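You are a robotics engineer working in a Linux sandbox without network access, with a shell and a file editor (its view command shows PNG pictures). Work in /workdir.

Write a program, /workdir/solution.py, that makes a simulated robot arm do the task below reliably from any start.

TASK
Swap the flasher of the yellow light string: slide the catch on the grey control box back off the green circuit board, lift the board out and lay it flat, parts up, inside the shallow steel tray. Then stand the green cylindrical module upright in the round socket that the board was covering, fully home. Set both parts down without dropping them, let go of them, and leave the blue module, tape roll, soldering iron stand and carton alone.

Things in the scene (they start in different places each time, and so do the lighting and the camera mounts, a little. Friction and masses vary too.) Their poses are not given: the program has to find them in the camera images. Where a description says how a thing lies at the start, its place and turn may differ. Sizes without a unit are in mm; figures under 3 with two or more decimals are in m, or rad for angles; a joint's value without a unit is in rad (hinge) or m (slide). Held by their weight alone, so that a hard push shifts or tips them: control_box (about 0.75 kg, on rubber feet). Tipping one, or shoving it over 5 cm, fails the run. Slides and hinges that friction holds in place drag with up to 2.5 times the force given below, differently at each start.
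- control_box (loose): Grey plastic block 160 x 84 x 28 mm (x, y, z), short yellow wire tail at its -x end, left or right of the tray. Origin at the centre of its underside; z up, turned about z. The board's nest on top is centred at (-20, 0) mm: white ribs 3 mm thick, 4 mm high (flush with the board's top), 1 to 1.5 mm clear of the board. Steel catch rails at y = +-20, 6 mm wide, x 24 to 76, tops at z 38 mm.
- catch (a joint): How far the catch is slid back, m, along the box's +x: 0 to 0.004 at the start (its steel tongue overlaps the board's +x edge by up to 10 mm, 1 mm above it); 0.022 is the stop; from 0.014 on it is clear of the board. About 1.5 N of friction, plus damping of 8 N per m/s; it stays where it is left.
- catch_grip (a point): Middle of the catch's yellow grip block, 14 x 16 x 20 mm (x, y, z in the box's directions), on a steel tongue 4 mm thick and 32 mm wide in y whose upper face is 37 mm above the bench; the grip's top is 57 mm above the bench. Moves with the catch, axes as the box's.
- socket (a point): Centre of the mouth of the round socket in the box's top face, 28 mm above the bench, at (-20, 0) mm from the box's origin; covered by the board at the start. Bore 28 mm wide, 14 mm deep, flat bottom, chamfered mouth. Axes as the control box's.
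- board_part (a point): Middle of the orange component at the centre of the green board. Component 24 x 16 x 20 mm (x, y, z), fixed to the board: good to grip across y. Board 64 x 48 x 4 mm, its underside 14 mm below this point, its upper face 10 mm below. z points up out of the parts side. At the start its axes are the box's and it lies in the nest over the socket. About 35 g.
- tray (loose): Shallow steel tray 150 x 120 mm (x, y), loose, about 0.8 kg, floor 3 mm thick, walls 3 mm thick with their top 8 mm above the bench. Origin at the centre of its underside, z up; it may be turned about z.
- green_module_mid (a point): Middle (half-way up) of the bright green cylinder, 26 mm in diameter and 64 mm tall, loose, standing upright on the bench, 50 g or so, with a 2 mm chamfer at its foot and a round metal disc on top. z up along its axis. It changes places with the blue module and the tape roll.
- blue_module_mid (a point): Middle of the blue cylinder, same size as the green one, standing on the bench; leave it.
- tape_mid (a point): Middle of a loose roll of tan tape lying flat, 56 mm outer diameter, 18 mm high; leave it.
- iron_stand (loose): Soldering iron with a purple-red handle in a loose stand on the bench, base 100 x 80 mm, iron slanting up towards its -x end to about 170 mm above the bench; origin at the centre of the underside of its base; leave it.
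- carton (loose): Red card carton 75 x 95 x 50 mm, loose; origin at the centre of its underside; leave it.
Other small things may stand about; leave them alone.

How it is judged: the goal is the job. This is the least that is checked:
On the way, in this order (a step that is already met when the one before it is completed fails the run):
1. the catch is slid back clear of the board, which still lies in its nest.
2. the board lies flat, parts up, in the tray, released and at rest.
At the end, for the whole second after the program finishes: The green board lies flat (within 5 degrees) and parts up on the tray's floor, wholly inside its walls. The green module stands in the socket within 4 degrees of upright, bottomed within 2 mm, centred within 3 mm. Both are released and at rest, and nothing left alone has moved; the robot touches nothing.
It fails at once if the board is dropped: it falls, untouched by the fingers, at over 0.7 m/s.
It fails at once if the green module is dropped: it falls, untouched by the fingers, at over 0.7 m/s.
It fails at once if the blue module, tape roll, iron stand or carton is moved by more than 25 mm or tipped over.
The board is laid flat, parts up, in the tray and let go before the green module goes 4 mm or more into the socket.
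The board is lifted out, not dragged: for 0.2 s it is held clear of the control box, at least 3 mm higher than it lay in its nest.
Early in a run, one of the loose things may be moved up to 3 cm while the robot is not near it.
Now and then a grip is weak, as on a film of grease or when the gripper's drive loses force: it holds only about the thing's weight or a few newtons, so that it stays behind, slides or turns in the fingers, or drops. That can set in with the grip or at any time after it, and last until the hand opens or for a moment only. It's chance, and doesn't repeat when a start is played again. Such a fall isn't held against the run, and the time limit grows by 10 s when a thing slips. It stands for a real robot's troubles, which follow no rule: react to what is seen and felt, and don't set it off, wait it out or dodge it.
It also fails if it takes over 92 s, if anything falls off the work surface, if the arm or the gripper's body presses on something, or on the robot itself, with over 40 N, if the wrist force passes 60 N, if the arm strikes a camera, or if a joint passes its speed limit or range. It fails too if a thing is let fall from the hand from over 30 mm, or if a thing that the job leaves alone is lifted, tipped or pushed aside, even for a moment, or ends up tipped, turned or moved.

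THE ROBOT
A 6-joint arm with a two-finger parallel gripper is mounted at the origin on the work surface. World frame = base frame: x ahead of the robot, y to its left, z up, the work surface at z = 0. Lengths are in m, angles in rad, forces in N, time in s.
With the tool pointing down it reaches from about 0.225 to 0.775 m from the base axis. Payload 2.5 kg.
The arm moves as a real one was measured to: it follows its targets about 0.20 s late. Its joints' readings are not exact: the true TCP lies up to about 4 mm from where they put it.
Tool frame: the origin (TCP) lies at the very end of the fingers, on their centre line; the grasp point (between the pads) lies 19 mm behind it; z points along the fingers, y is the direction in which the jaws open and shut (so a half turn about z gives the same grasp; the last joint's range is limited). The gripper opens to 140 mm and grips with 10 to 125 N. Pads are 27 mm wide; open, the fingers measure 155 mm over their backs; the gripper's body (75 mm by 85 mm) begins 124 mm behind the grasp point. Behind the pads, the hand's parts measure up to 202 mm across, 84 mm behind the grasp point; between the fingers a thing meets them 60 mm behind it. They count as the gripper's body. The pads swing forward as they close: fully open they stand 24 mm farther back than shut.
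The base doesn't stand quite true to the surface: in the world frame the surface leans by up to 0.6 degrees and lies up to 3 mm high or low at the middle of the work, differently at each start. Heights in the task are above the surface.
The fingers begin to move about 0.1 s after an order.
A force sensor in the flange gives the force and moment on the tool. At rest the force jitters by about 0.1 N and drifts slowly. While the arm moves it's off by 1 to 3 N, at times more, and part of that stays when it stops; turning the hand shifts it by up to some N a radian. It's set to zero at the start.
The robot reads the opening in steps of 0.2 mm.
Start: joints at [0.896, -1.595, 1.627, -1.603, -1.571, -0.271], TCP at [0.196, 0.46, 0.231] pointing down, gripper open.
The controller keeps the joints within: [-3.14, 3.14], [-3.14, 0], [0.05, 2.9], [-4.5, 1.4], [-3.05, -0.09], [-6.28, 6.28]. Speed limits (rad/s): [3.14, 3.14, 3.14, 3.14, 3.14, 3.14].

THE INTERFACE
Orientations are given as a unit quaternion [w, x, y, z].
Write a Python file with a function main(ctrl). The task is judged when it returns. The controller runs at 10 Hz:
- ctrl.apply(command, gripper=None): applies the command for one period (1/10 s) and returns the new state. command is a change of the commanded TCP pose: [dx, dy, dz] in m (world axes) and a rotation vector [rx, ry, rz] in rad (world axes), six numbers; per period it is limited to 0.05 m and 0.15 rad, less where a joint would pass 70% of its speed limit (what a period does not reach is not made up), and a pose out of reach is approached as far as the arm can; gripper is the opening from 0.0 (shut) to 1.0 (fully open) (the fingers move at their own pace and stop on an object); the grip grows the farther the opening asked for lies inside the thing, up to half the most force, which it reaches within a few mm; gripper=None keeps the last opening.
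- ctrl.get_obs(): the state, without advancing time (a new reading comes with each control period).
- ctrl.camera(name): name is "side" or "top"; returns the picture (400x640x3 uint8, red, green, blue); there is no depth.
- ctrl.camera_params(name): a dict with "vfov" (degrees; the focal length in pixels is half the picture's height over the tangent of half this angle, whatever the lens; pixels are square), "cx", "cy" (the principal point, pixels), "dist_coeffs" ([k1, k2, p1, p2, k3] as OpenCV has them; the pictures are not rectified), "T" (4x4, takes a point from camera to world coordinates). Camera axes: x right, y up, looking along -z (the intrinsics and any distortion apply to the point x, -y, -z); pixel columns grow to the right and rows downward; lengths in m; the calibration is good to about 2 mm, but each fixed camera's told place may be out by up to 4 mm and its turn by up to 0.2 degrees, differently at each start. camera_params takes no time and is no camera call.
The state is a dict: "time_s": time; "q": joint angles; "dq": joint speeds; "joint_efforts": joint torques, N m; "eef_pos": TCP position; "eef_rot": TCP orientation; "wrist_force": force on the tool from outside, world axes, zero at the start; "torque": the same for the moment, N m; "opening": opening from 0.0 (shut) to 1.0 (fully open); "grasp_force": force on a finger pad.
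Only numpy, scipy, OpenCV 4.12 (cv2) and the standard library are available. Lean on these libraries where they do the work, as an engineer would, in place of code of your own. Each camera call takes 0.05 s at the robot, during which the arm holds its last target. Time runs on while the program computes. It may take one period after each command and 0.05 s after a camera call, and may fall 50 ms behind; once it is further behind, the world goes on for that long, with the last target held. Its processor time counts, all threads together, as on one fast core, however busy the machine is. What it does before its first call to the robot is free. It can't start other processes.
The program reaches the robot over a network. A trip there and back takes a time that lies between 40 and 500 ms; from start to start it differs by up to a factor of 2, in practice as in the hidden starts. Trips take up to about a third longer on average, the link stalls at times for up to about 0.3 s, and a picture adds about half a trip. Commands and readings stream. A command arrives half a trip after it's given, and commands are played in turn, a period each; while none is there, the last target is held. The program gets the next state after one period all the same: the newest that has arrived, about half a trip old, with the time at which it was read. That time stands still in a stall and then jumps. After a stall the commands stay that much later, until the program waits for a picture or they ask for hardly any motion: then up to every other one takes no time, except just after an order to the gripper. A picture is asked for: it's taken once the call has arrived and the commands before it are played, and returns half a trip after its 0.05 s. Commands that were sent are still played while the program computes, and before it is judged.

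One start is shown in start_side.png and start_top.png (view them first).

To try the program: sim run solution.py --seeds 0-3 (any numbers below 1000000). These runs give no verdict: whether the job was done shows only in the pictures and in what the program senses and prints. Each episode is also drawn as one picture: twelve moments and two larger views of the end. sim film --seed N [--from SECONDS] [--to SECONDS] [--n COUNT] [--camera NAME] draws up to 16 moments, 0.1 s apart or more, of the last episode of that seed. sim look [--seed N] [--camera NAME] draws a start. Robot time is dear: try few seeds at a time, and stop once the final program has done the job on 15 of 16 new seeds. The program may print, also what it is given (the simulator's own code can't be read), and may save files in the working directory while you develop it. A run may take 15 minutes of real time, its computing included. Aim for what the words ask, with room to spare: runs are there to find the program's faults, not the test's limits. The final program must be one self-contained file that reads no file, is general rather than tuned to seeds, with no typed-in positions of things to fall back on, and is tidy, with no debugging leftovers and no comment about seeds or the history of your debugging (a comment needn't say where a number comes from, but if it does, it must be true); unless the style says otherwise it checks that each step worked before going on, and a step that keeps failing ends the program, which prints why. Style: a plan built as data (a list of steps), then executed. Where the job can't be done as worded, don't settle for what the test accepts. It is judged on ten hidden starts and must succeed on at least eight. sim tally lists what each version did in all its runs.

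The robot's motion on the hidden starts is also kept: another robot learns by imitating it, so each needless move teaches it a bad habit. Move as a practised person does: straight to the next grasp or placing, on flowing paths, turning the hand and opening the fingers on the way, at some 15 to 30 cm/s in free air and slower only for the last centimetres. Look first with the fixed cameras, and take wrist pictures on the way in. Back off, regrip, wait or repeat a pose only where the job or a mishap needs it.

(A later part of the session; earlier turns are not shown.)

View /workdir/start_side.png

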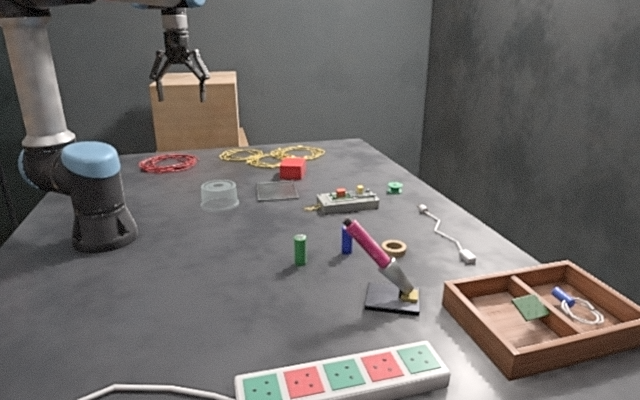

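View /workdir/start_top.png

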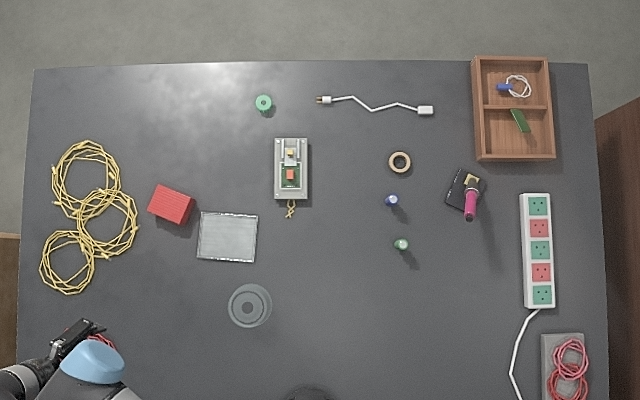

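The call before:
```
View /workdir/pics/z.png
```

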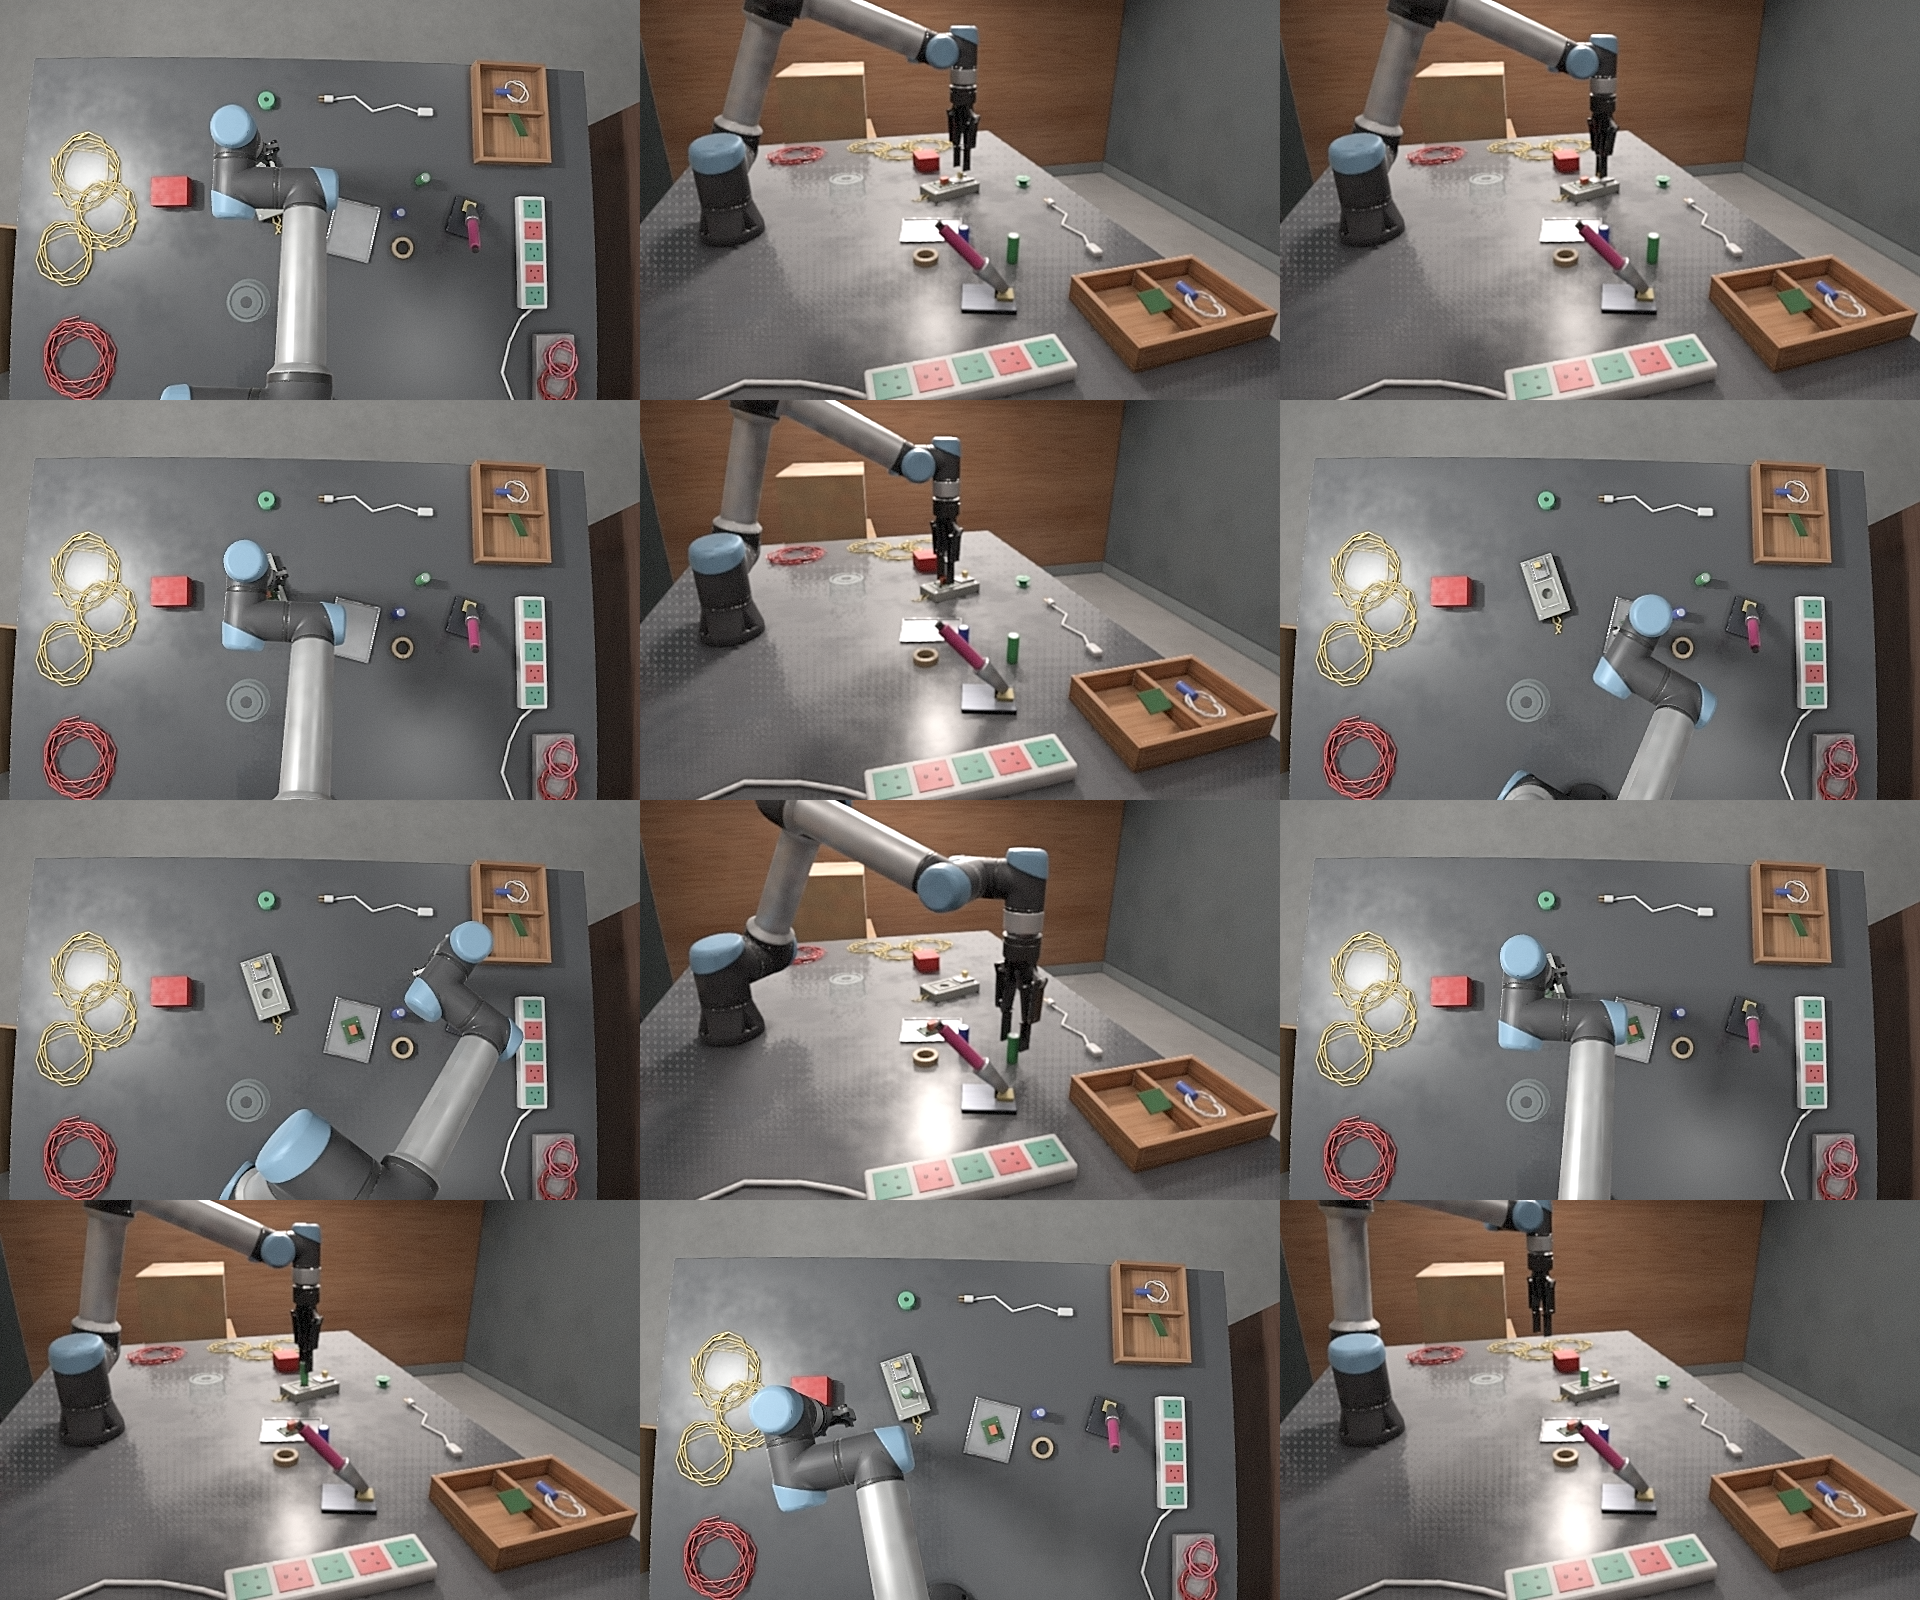

